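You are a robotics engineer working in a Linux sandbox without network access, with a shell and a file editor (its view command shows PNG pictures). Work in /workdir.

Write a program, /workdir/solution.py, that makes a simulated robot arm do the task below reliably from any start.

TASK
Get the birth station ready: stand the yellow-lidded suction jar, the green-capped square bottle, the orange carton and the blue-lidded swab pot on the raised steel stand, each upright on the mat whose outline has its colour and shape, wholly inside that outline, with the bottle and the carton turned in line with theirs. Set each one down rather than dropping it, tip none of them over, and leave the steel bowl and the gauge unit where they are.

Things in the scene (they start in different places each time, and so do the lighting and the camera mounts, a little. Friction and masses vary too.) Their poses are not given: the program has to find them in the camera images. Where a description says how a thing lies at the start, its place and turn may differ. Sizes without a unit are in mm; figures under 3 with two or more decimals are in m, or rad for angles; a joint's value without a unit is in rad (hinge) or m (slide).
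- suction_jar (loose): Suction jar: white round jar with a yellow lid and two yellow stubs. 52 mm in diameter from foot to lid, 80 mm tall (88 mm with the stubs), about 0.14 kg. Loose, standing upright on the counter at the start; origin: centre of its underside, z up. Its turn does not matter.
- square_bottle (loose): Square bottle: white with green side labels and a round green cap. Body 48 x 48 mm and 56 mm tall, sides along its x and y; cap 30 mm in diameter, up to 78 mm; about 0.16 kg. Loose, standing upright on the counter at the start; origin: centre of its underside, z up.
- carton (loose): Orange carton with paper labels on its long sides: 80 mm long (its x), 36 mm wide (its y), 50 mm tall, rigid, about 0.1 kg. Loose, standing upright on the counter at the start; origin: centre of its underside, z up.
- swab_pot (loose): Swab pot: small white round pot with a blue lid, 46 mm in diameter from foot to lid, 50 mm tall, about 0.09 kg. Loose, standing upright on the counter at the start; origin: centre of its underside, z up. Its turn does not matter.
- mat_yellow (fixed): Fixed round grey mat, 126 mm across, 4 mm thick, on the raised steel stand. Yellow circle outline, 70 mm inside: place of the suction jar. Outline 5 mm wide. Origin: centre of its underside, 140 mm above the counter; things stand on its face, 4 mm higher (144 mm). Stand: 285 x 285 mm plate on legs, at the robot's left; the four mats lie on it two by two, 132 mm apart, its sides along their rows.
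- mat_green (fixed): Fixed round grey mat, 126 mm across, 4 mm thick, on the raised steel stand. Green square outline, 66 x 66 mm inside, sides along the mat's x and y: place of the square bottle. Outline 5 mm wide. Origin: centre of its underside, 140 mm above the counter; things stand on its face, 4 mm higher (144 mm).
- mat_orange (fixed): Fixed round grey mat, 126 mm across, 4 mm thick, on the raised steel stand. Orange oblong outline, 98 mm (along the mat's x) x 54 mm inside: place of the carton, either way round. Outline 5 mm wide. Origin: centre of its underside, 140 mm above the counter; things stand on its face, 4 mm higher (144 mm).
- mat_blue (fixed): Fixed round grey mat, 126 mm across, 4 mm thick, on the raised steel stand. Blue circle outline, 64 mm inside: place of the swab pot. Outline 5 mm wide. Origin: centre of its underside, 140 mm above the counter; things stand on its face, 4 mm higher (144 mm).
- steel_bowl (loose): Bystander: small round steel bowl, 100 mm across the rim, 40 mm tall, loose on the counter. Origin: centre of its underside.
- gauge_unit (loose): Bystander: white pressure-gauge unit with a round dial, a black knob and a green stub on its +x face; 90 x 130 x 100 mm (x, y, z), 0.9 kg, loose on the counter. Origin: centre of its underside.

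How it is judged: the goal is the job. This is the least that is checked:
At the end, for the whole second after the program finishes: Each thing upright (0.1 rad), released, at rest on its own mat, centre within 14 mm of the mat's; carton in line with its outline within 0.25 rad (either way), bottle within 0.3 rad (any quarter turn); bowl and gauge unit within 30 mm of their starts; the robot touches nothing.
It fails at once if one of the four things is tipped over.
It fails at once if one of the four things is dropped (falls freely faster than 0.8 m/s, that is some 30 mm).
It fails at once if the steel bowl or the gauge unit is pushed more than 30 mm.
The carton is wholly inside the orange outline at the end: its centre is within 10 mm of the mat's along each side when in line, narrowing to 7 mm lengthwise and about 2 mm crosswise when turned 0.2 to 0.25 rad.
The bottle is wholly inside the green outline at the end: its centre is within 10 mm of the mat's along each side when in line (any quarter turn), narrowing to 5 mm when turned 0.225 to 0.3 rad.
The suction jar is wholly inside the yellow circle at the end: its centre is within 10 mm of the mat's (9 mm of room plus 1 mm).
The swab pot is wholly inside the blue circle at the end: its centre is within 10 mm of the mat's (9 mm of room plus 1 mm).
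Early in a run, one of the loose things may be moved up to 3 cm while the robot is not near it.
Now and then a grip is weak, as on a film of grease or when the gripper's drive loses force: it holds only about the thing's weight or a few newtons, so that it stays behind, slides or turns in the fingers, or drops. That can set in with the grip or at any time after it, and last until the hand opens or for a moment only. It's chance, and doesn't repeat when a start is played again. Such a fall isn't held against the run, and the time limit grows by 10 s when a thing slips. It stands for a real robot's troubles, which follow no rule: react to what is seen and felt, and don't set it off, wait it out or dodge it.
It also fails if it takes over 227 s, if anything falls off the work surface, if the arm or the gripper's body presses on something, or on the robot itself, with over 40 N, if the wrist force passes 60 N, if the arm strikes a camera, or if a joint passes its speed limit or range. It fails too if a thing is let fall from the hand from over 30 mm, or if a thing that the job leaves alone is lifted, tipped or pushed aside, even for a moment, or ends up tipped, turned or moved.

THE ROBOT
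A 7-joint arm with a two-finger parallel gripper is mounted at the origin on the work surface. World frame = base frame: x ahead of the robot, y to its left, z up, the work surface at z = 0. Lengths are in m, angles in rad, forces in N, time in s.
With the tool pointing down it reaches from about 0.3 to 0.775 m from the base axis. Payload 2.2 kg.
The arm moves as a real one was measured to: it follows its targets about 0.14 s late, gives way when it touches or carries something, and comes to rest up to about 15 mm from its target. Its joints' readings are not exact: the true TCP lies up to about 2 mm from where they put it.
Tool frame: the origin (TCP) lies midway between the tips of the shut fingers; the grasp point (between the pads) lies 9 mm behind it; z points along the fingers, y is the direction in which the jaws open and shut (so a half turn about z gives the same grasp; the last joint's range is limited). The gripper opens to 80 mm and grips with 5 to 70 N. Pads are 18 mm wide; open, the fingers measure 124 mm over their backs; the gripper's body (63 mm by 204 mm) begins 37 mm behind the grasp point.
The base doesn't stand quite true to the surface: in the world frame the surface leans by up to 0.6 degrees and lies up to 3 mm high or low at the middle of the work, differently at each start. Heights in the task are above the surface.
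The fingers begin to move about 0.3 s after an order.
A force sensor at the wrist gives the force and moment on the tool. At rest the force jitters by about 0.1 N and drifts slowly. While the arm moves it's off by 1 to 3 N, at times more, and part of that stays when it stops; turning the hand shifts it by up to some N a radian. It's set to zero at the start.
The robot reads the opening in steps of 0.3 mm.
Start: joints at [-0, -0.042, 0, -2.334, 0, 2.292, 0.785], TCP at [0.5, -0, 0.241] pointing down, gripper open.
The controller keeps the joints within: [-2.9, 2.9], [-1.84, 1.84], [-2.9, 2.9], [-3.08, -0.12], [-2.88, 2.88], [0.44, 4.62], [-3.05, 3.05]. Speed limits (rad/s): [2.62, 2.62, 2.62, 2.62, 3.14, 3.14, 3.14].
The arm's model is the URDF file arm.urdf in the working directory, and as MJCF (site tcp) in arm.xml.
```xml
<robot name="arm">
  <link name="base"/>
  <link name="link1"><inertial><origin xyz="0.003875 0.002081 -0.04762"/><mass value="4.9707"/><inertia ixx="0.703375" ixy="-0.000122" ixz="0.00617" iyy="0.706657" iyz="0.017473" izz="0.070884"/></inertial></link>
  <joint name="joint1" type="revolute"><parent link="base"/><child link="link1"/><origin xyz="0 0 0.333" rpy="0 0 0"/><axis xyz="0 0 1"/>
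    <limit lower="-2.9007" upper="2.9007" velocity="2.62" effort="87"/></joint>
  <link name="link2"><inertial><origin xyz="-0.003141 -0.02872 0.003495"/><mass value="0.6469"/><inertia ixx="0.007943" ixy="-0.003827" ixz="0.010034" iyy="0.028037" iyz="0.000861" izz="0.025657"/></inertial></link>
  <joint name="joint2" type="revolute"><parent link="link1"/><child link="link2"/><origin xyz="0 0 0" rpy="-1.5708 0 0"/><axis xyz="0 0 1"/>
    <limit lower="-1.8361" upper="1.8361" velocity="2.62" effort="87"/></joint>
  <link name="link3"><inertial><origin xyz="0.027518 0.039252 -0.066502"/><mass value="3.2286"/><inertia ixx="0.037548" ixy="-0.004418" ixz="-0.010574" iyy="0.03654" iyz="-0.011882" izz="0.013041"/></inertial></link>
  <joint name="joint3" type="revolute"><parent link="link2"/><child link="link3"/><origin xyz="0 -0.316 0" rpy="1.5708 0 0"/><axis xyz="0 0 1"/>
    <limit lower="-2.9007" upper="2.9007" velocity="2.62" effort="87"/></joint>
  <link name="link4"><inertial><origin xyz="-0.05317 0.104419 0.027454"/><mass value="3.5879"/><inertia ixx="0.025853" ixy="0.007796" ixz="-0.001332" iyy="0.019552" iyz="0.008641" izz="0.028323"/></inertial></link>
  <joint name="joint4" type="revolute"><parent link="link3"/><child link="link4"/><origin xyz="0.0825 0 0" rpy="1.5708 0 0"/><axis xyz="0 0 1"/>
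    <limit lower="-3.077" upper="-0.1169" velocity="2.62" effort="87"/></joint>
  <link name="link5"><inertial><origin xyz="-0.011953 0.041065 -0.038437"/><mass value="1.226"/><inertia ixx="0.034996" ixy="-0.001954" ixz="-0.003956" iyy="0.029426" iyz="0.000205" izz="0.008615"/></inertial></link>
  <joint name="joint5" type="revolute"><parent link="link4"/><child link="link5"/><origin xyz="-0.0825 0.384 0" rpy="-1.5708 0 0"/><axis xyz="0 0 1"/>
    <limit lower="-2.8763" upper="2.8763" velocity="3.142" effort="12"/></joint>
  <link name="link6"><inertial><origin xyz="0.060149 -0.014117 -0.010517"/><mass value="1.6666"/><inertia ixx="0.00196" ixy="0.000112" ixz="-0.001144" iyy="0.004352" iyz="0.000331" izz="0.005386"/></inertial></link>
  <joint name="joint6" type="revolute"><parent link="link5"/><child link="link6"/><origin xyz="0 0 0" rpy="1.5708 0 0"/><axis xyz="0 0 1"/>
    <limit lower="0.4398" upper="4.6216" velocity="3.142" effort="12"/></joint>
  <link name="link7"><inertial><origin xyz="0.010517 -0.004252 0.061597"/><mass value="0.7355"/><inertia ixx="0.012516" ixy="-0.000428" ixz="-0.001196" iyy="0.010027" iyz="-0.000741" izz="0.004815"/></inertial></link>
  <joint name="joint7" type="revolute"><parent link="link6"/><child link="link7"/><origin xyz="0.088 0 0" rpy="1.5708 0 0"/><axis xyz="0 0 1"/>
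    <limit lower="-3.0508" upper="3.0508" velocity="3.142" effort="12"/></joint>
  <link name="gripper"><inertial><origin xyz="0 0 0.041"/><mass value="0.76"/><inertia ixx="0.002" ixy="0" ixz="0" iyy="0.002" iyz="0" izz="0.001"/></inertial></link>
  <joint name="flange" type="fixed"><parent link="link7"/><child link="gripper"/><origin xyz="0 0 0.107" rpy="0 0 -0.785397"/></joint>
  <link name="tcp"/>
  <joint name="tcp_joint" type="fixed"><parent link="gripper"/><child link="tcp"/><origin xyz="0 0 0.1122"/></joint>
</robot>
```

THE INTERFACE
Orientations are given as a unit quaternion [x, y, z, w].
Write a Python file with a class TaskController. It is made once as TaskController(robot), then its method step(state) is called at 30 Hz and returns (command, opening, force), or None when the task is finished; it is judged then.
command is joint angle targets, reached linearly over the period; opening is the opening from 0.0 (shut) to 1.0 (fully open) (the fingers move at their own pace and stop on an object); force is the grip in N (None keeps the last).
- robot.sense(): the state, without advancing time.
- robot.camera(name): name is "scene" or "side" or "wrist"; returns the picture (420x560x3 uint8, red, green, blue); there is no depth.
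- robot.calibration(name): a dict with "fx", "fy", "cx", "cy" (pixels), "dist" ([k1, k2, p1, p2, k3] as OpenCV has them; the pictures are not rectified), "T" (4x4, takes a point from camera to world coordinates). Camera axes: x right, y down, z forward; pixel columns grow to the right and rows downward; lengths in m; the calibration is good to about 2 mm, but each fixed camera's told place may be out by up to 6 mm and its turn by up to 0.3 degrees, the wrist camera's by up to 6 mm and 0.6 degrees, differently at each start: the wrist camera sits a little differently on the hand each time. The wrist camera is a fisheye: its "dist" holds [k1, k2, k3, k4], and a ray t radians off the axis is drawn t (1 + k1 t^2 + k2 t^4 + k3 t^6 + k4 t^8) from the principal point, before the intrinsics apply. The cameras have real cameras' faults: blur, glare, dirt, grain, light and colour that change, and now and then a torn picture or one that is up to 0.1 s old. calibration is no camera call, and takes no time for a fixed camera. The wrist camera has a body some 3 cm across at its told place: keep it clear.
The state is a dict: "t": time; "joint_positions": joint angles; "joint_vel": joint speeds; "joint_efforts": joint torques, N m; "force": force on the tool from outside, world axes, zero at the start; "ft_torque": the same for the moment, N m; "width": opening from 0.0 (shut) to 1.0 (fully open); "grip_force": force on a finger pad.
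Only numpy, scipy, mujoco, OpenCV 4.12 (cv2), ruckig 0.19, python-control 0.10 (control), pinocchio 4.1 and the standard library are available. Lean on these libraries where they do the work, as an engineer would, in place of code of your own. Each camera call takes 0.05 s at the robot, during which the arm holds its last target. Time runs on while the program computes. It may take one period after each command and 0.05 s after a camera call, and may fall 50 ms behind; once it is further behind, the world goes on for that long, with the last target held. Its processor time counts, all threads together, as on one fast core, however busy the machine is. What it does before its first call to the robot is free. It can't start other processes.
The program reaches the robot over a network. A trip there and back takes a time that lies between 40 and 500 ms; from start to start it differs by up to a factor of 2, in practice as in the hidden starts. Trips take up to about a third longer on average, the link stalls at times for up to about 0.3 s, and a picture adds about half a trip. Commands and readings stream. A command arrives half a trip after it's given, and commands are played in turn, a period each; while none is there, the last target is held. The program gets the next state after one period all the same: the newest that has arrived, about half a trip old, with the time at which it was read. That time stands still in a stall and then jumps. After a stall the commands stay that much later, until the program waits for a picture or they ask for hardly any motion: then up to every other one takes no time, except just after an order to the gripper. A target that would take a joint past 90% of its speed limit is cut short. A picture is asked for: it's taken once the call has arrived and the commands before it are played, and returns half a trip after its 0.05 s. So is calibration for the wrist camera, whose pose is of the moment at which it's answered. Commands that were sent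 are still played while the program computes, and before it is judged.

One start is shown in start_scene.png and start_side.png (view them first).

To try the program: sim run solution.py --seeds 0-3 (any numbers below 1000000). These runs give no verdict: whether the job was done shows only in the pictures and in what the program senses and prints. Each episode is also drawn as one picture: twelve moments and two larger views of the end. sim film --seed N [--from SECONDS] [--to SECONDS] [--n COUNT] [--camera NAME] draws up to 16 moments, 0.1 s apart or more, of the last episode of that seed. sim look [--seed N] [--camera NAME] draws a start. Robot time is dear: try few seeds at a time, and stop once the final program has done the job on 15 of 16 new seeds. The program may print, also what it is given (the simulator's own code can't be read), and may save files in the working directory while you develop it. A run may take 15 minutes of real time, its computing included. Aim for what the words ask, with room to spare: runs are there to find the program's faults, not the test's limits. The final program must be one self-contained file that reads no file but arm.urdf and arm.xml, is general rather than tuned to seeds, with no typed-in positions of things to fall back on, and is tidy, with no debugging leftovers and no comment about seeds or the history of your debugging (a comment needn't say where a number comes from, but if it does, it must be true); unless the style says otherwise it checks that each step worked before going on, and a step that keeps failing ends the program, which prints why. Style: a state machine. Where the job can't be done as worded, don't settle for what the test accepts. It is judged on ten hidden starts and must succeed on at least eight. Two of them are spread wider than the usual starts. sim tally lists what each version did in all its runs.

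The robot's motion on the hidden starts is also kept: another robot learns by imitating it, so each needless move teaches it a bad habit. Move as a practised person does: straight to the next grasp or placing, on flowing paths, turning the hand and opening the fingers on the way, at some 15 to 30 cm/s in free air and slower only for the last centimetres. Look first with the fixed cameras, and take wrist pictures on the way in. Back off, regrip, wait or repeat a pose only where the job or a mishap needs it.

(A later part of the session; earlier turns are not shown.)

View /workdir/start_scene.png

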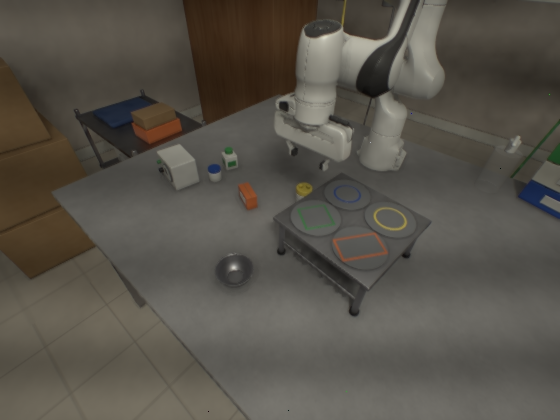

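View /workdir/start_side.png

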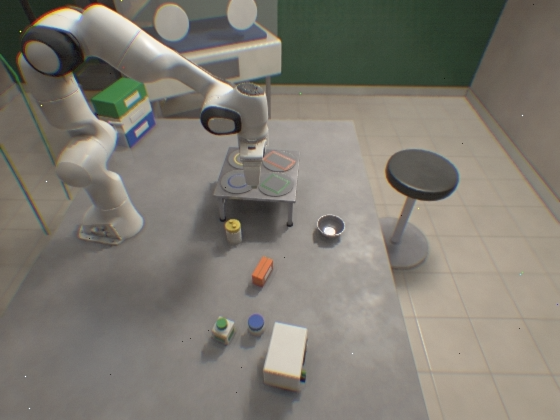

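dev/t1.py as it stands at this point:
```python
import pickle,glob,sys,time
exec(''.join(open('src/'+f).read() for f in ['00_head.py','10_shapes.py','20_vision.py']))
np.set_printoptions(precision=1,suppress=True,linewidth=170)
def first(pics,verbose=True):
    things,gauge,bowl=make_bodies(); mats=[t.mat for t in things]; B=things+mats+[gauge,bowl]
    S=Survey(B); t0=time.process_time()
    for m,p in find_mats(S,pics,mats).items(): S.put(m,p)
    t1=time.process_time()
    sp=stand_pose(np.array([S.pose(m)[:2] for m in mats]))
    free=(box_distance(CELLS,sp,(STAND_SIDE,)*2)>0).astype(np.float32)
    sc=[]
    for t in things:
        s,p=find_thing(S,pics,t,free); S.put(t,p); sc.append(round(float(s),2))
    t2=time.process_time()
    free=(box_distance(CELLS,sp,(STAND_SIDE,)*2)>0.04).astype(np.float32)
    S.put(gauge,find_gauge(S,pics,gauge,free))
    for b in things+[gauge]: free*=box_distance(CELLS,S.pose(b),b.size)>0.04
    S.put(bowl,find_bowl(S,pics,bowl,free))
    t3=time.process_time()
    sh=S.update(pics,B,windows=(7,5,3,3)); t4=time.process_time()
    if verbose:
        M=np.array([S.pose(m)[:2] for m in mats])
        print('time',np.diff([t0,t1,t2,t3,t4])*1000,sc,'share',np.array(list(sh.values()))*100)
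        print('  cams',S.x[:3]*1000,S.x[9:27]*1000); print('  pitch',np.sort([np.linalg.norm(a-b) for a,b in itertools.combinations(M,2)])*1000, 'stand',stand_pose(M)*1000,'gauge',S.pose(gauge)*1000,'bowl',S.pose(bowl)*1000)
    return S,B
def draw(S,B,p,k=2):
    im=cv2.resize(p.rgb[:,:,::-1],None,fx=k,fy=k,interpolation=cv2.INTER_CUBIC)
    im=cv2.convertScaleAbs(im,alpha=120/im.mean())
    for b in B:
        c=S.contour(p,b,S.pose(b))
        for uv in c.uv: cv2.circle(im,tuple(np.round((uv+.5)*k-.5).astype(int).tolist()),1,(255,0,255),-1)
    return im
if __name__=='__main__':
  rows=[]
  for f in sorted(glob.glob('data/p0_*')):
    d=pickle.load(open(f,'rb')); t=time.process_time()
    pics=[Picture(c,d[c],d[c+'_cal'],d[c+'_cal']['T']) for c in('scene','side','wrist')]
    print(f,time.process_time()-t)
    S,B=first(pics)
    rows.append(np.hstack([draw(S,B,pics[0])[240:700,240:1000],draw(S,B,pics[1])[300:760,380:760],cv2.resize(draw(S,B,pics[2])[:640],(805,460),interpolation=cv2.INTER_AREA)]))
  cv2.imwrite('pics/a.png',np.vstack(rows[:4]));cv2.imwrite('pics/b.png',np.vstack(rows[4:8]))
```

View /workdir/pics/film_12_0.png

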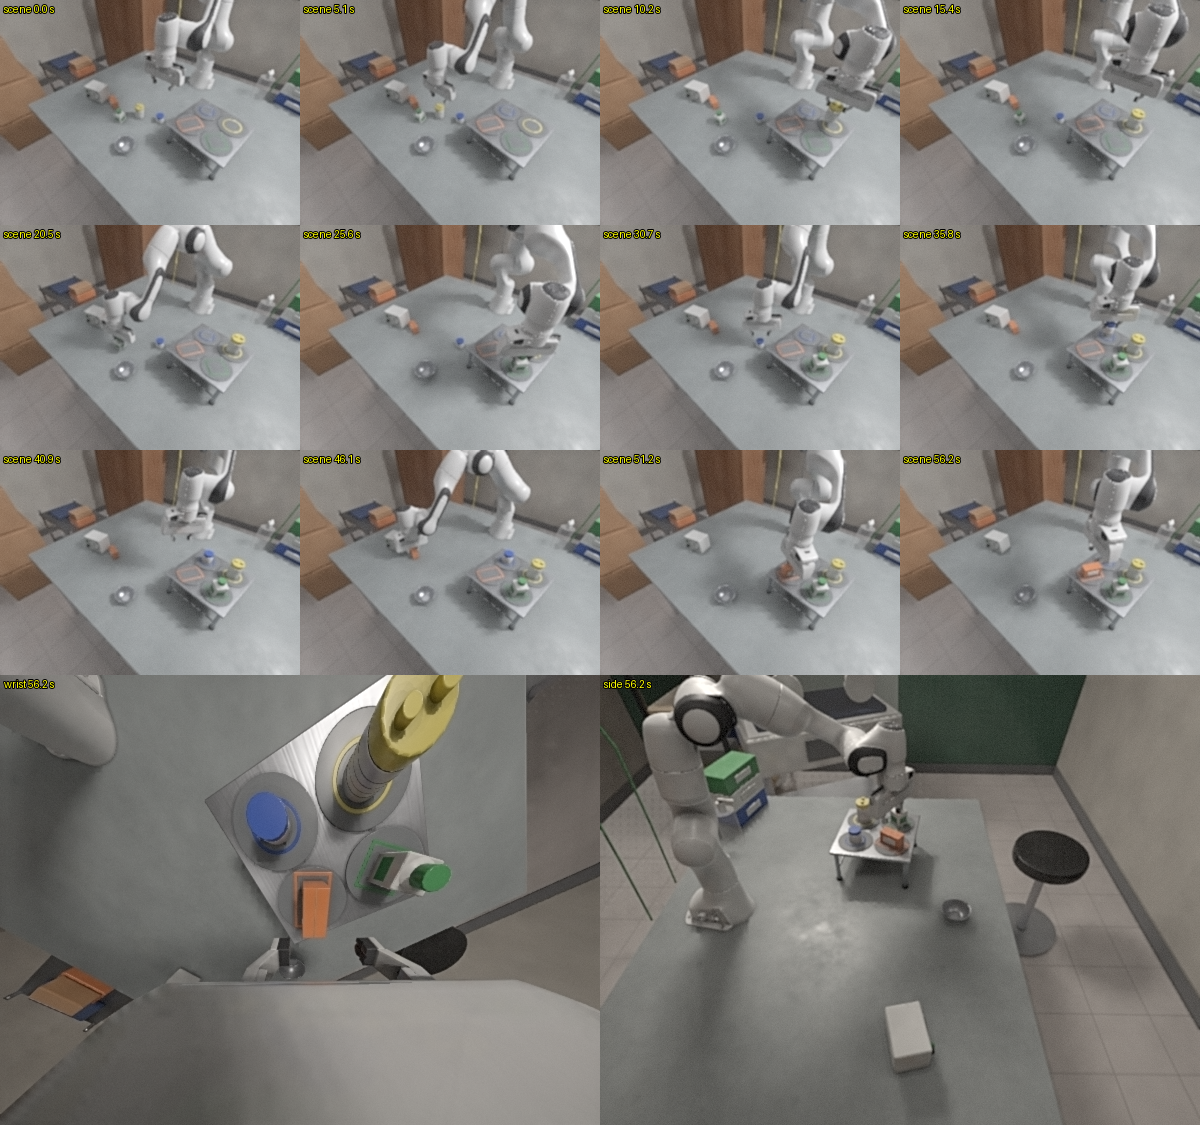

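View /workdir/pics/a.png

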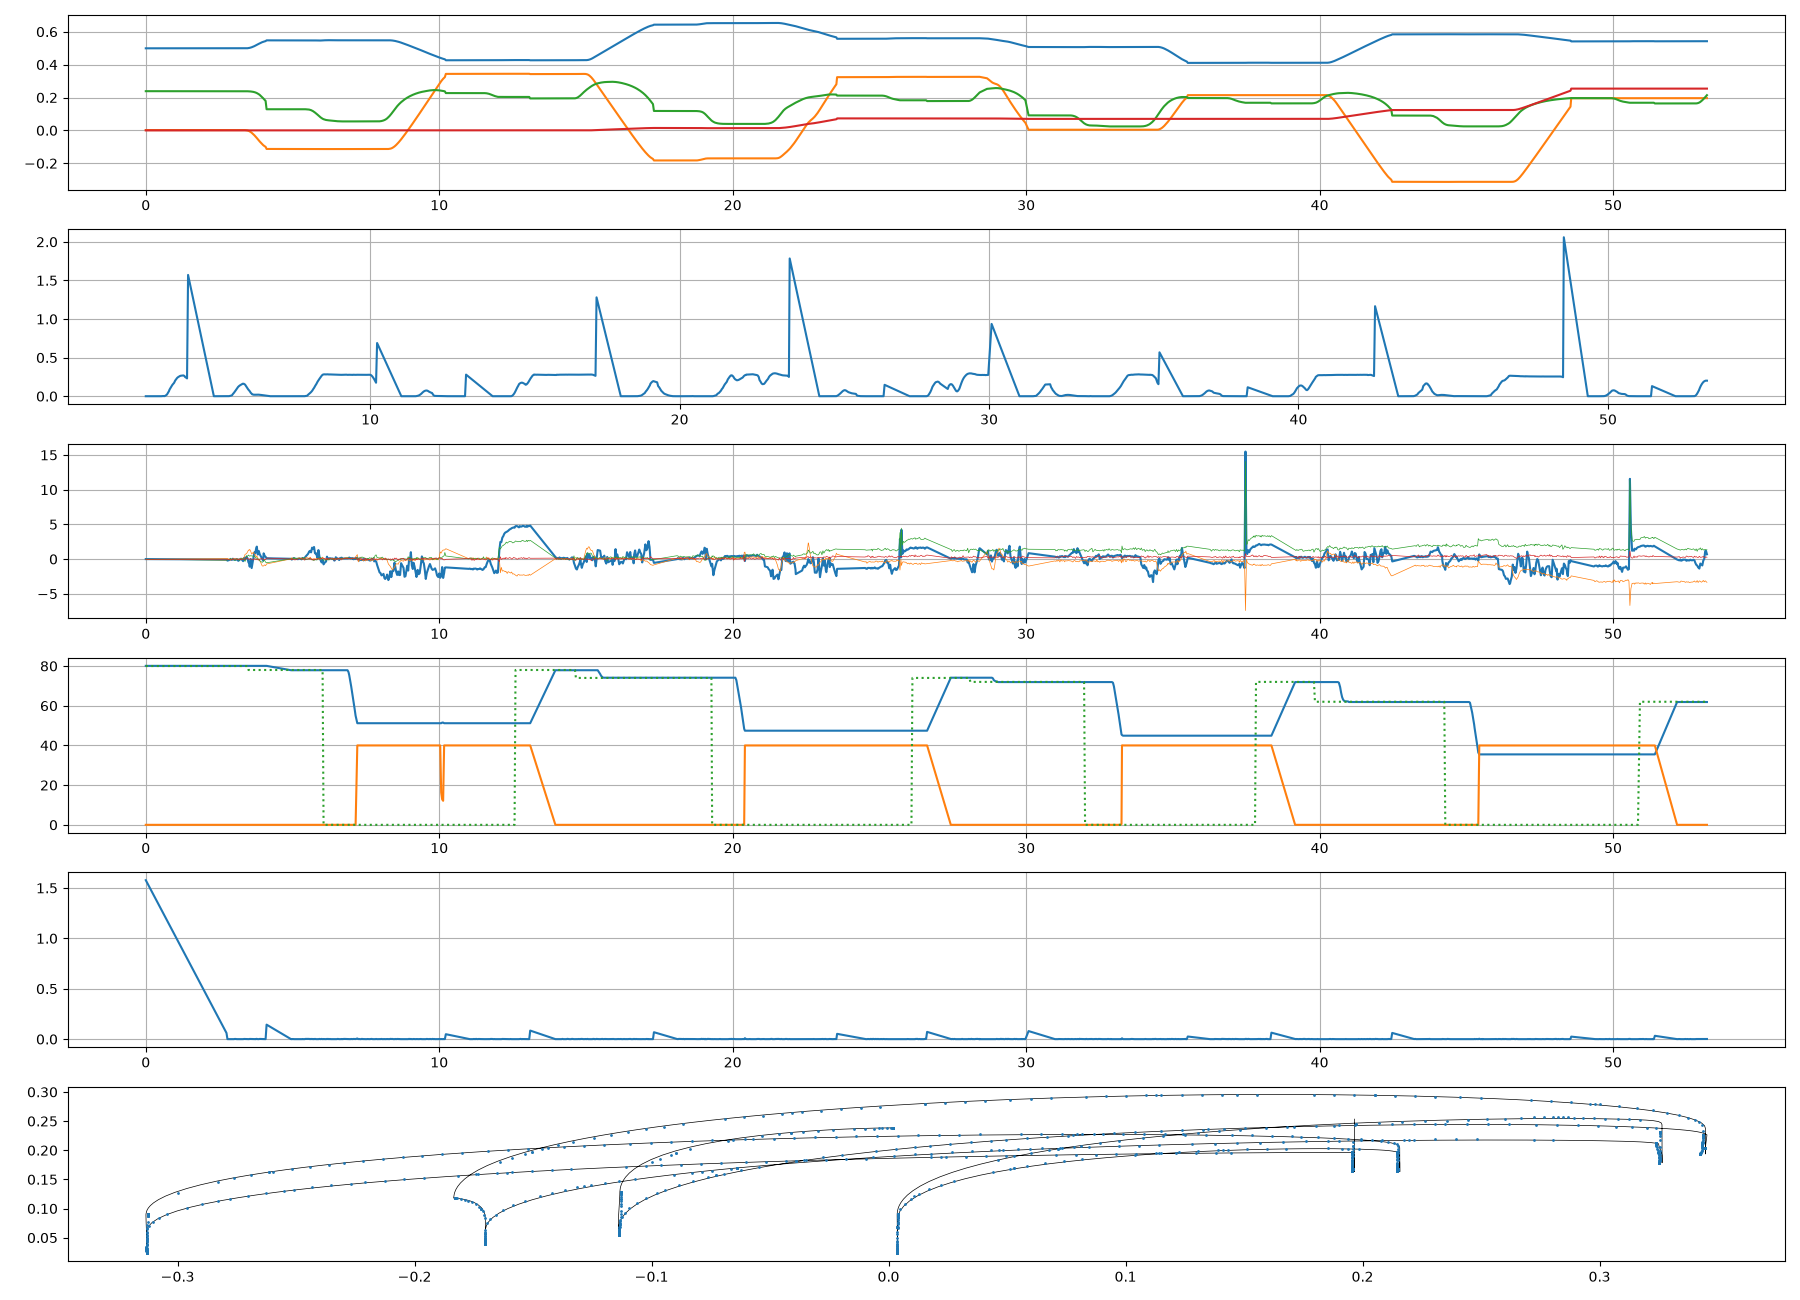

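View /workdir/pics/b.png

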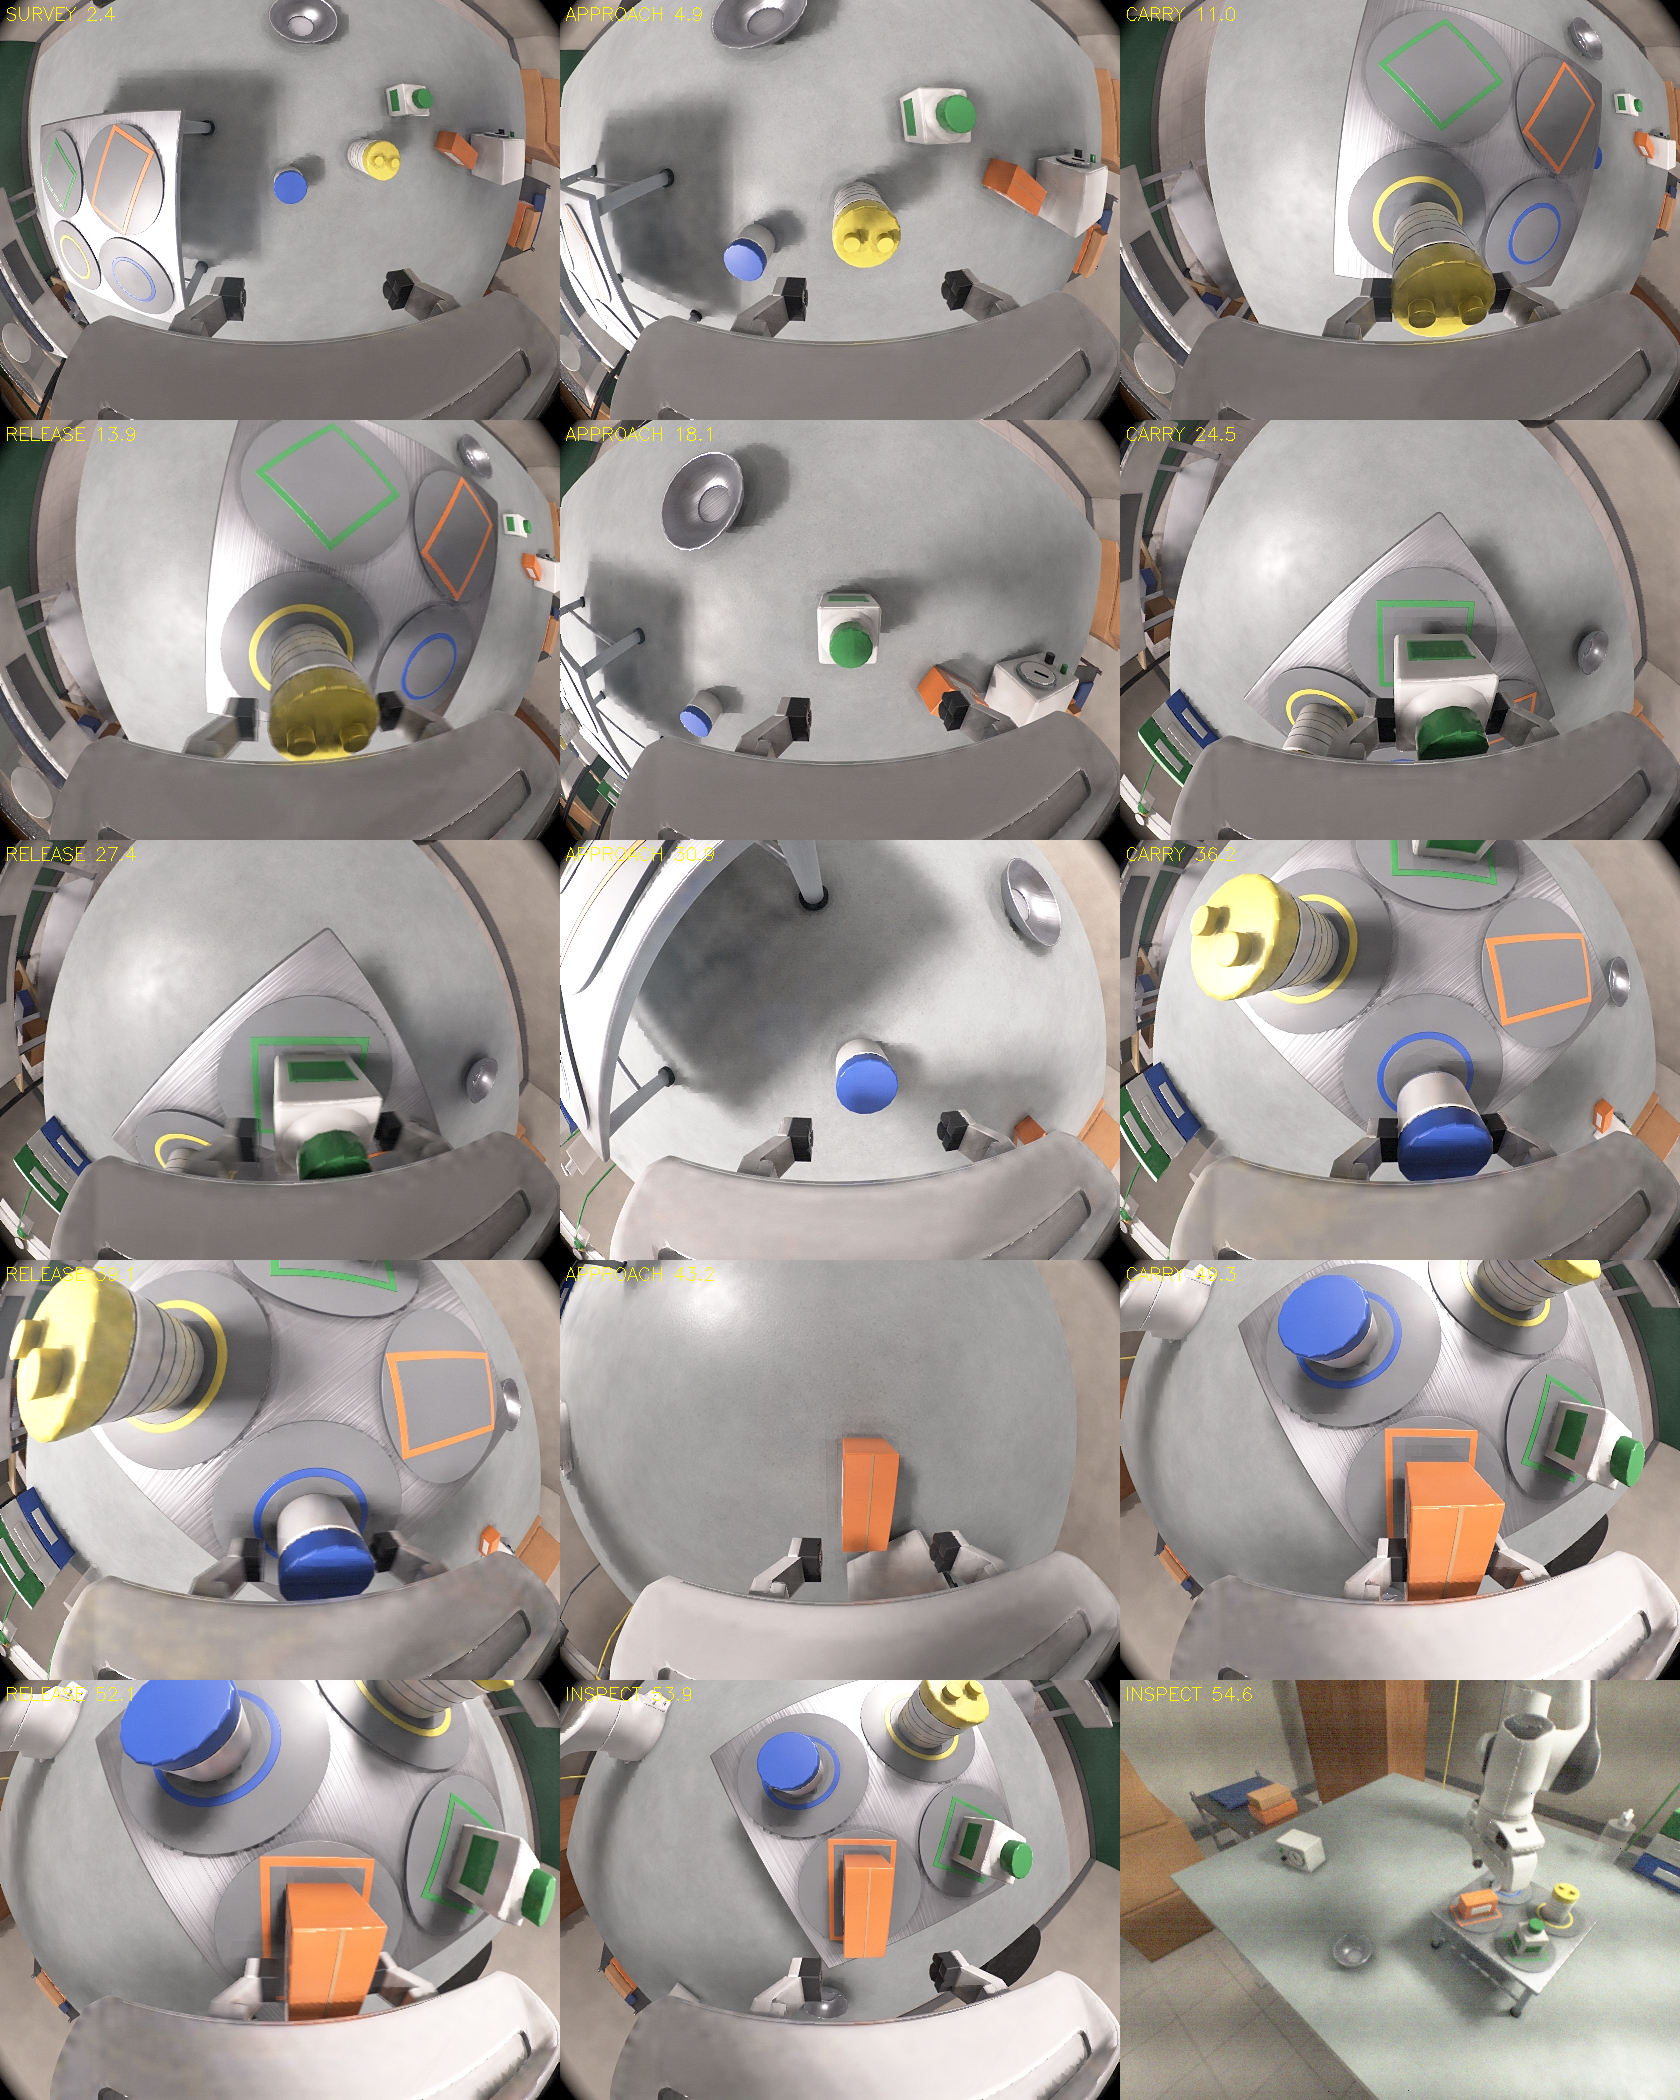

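```bash
cd /workdir; cat > dev/probe2.py <<'E'
import pickle, os
class TaskController:
    def __init__(s, robot): s.r=robot
    def step(s, st):
        r=s.r; d={'state':st}
        for c in ('scene','side','wrist'): d[c]=r.camera(c); d[c+'_cal']=r.calibration(c)
        pickle.dump(d,open('data/p2_%d.pkl'%os.getpid(),'wb')); print(os.getpid())
E
sim run dev/probe2.py --seeds 8-35 | grep -E '^seed|^    [0-9]' | paste - - | awk '{gsub(":","",$2); system("mv data/p2_"$NF".pkl data/p2_s"sprintf("%03d",$2)".pkl")}'
cat > dev/t3.py <<'E'
exec(open('dev/t1.py').read().split("if __name__")[0].replace("'20_vision.py'","'20_vision.py','30_arm.py','40_plan.py'"))
import matplotlib; matplotlib.use('Agg'); import matplotlib.pyplot as plt
fs=sorted(glob.glob('data/p0_*'))+sorted(glob.glob('data/p2_*'))
fig,ax=plt.subplots(6,6,figsize=(20,13));cal=[];lay=[]
for f,a in zip(fs,ax.ravel()):
    d=pickle.load(open(f,'rb'))
    pics=[Picture(c,d[c],d[c+'_cal'],d[c+'_cal']['T']) for c in('scene','side','wrist')]
    S,B=first(pics,False); sh=S.update(pics,B,windows=(3,))
    B[8].size=(.096,.13,.1)
    bl={b:block_of(b,S.pose(b),0) for b in B[:4]+B[8:]}; bl['stand']=Block(stand_pose(np.array([S.pose(m)[:2] for m in B[4:8]])),(STAND_SIDE,)*2,MAT_LEVEL)
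    room=[clearance(hand_poses(t,S.pose(t),0),hand_discs(opening_for(t)),[bl[k] for k in(B[8],B[9],'stand')]).max() for t in B[:4]]
    print(f[5:12],np.array(list(sh.values()))*100,np.array(room)*1000); cal.append(S.x[:27]); lay.append([S.pose(b) for b in B])
    for k,b in bl.items():
        c=turned((spokes(20)[:,:2] if b.round else np.array([[1,1],[1,-1],[-1,-1],[-1,1]]))*np.array(b.size[:2])/2,b.pose[2])+b.pose[:2]
        a.fill(-c[:,1],c[:,0],color='grey' if k=='stand' else ['gold','g','orange','b','k'][k.channel])
    a.set_xlim(-.55,.65);a.set_ylim(.2,.95);a.set_aspect(1);a.set_title(f[5:12],fontsize=8)
print(np.mean(cal,0)*1000,np.std(cal,0)*1000); pickle.dump(lay,open('data/layouts.pk','wb'))
plt.tight_layout();plt.savefig('pics/a.png')
E
OMP_NUM_THREADS=1 python dev/t3.py
```

View /workdir/pics/a.png

```text
p0_0_11 [100.   88.3 100.  100.  100.  100.  100.  100.  100.   75. ] [ 94.8  74.3  55.3 144.6]
p0_1_11 [100.   91.7 100.  100.  100.  100.  100.  100.   86.1  86.2] [ 70.   44.  114.2 112.3]
p0_2_11 [100.  100.  100.  100.  100.  100.  100.  100.   88.9  80.6] [26.1 12.5 71.3 39. ]
p0_3_11 [100.   91.7 100.  100.  100.  100.  100.  100.   88.9  95.8] [110.4  73.5  16.7  39. ]
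p0_4_17 [100.   81.7 100.  100.  100.   69.4 100.  100.   86.1  80.6] [116.6  77.4  36.2 175. ]
p0_5_17 [100.   97.9 100.  100.  100.  100.  100.  100.   94.4  81.8] [ 30.6  -8.7  40.  117.7]
p0_6_17 [100.   83.3 100.  100.  100.  100.  100.  100.   94.4  83.3] [19.  76.4 29.  35.9]
p0_7_18 [100.   90.  100.  100.  100.  100.  100.  100.   97.2  77.8] [ 70.   30.   76.3 -16. ]
p2_s008 [100.   90.  100.  100.  100.  100.  100.  100.   83.3  80.6] [101.3  88.9  37.3 158. ]
p2_s009 [100.   91.7  91.7 100.  100.  100.  100.  100.   86.1  75. ] [ 87.9  67.  -30.  106.5]
p2_s010 [100.   88.3 100.  100.  100.  100.  100.  100.  100.   52.8] [109.1  59.2  97.1  44.3]
p2_s011 [100.   86.1  97.2 100.  100.  100.  100.  100.   86.1  88.9] [ 53.9  24.3 112.7 176.2]
p2_s012 [100.   88.3 100.  100.  100.  100.  100.  100.  100.   80.6] [ 81.3 127.5  -3.8  94.7]
p2_s013 [100.   85.4 100.  100.  100.  100.  100.  100.   88.9  80. ] [ 70.  -15.4 126.4  28. ]
p2_s014 [100.   85.  100.  100.  100.  100.  100.  100.   83.3  77.8] [ 56.7 101.6   1.2  39. ]
p2_s015 [100.   80.  100.  100.  100.  100.  100.  100.   94.4  86.1] [82.  92.3 60.1 94.2]
p2_s016 [100.   68.3 100.  100.  100.  100.  100.  100.   97.2  90.9] [154.   96.5  87.5 190.7]
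p2_s017 [100.   90.  100.  100.  100.  100.  100.  100.   88.9  92.3] [114.   82.3 121.1  65.4]
p2_s018 [100.   66.7 100.  100.  100.  100.  100.  100.   94.4  80.6] [ 60.   67.  109.9 104.7]
p2_s019 [100.   58.3  97.2 100.  100.  100.  100.  100.  100.   88.9] [ 89.3  13.8 143.2 104.9]
p2_s020 [100.   85.  100.  100.  100.  100.  100.  100.   88.9  80. ] [ 83.9 104.7  35.9  98.9]
p2_s021 [100.   85.4 100.  100.  100.  100.  100.  100.   83.3  72.2] [ 22.1  -4.1  21.8 102.7]
p2_s022 [100.   96.7 100.  100.  100.  100.  100.  100.   94.4  92.9] [70.  14.7 30.  74.8]
p2_s023 [100.   76.7 100.  100.  100.  100.  100.  100.   75.   90. ] [ 25.7  68.2 -21.4  94.1]
p2_s024 [100.   95.  100.  100.  100.  100.  100.  100.   94.4  94.4] [ 82.4  15.6 115.   39. ]
p2_s025 [100.   86.7 100.  100.  100.  100.  100.  100.   86.1  77.3] [157.1 102.1  80.   28. ]
p2_s026 [100.   73.3 100.  100.  100.  100.  100.  100.   97.2  86.1] [ 55.7   5.4 137.9  96.5]
p2_s027 [100.   83.3 100.  100.  100.  100.  100.  100.   83.3  80.6] [ 74.3  45.  -15.4 123.2]
p2_s028 [100.   78.3 100.  100.  100.  100.  100.  100.   94.4  85. ] [106.8  69.3  22.1 145. ]
p2_s029 [100.   95.  100.  100.  100.  100.  100.  100.   83.3  91.7] [103.9  93.2  29.   39. ]
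p2_s030 [100.   68.3 100.  100.  100.  100.  100.  100.   86.1  86.1] [64.4 67.  54.1 37.6]
p2_s031 [100.   76.7 100.  100.  100.  100.  100.  100.   91.7  85. ] [ 77.   54.2  44.3 126.6]
p2_s032 [100.   84.7 100.  100.  100.  100.  100.  100.   86.1  90. ] [ 74.6 111.9  67.3 157.7]
p2_s033 [100.   82.5 100.  100.  100.  100.  100.  100.  100.   70. ] [ -3.9 101.3  15.3  39. ]
p2_s034 [100.   88.3  97.2 100.  100.  100.  100.  100.   91.7  79.3] [ 85.3  67.   -4.9 144.2]
p2_s035 [100.   16.7 100.  100.  100.  100.  100.  100.   91.7  75. ] [ 54.1 -38.3  77.4  62.3]
[-0.2  1.7  0.2 -0.  -0.   0.   0.   0.1 -0.1 -0.6 -0.6  0.1  0.4  0.3 -0.1 -0.1  0.  -0.7 -0.4  0.5  0.6 -1.2 -0.1  0.4  1.6  3.4 -4.5] [1.1 3.7 3.9 0.  0.  0.  0.1 0.1 0.1 1.3 1.8 1.7 1.5 1.3 1.6 1.3 1.2 1.4 1.6 1.5 1.4 1.6 1.9 2.2 3.  4.  4.2]
```

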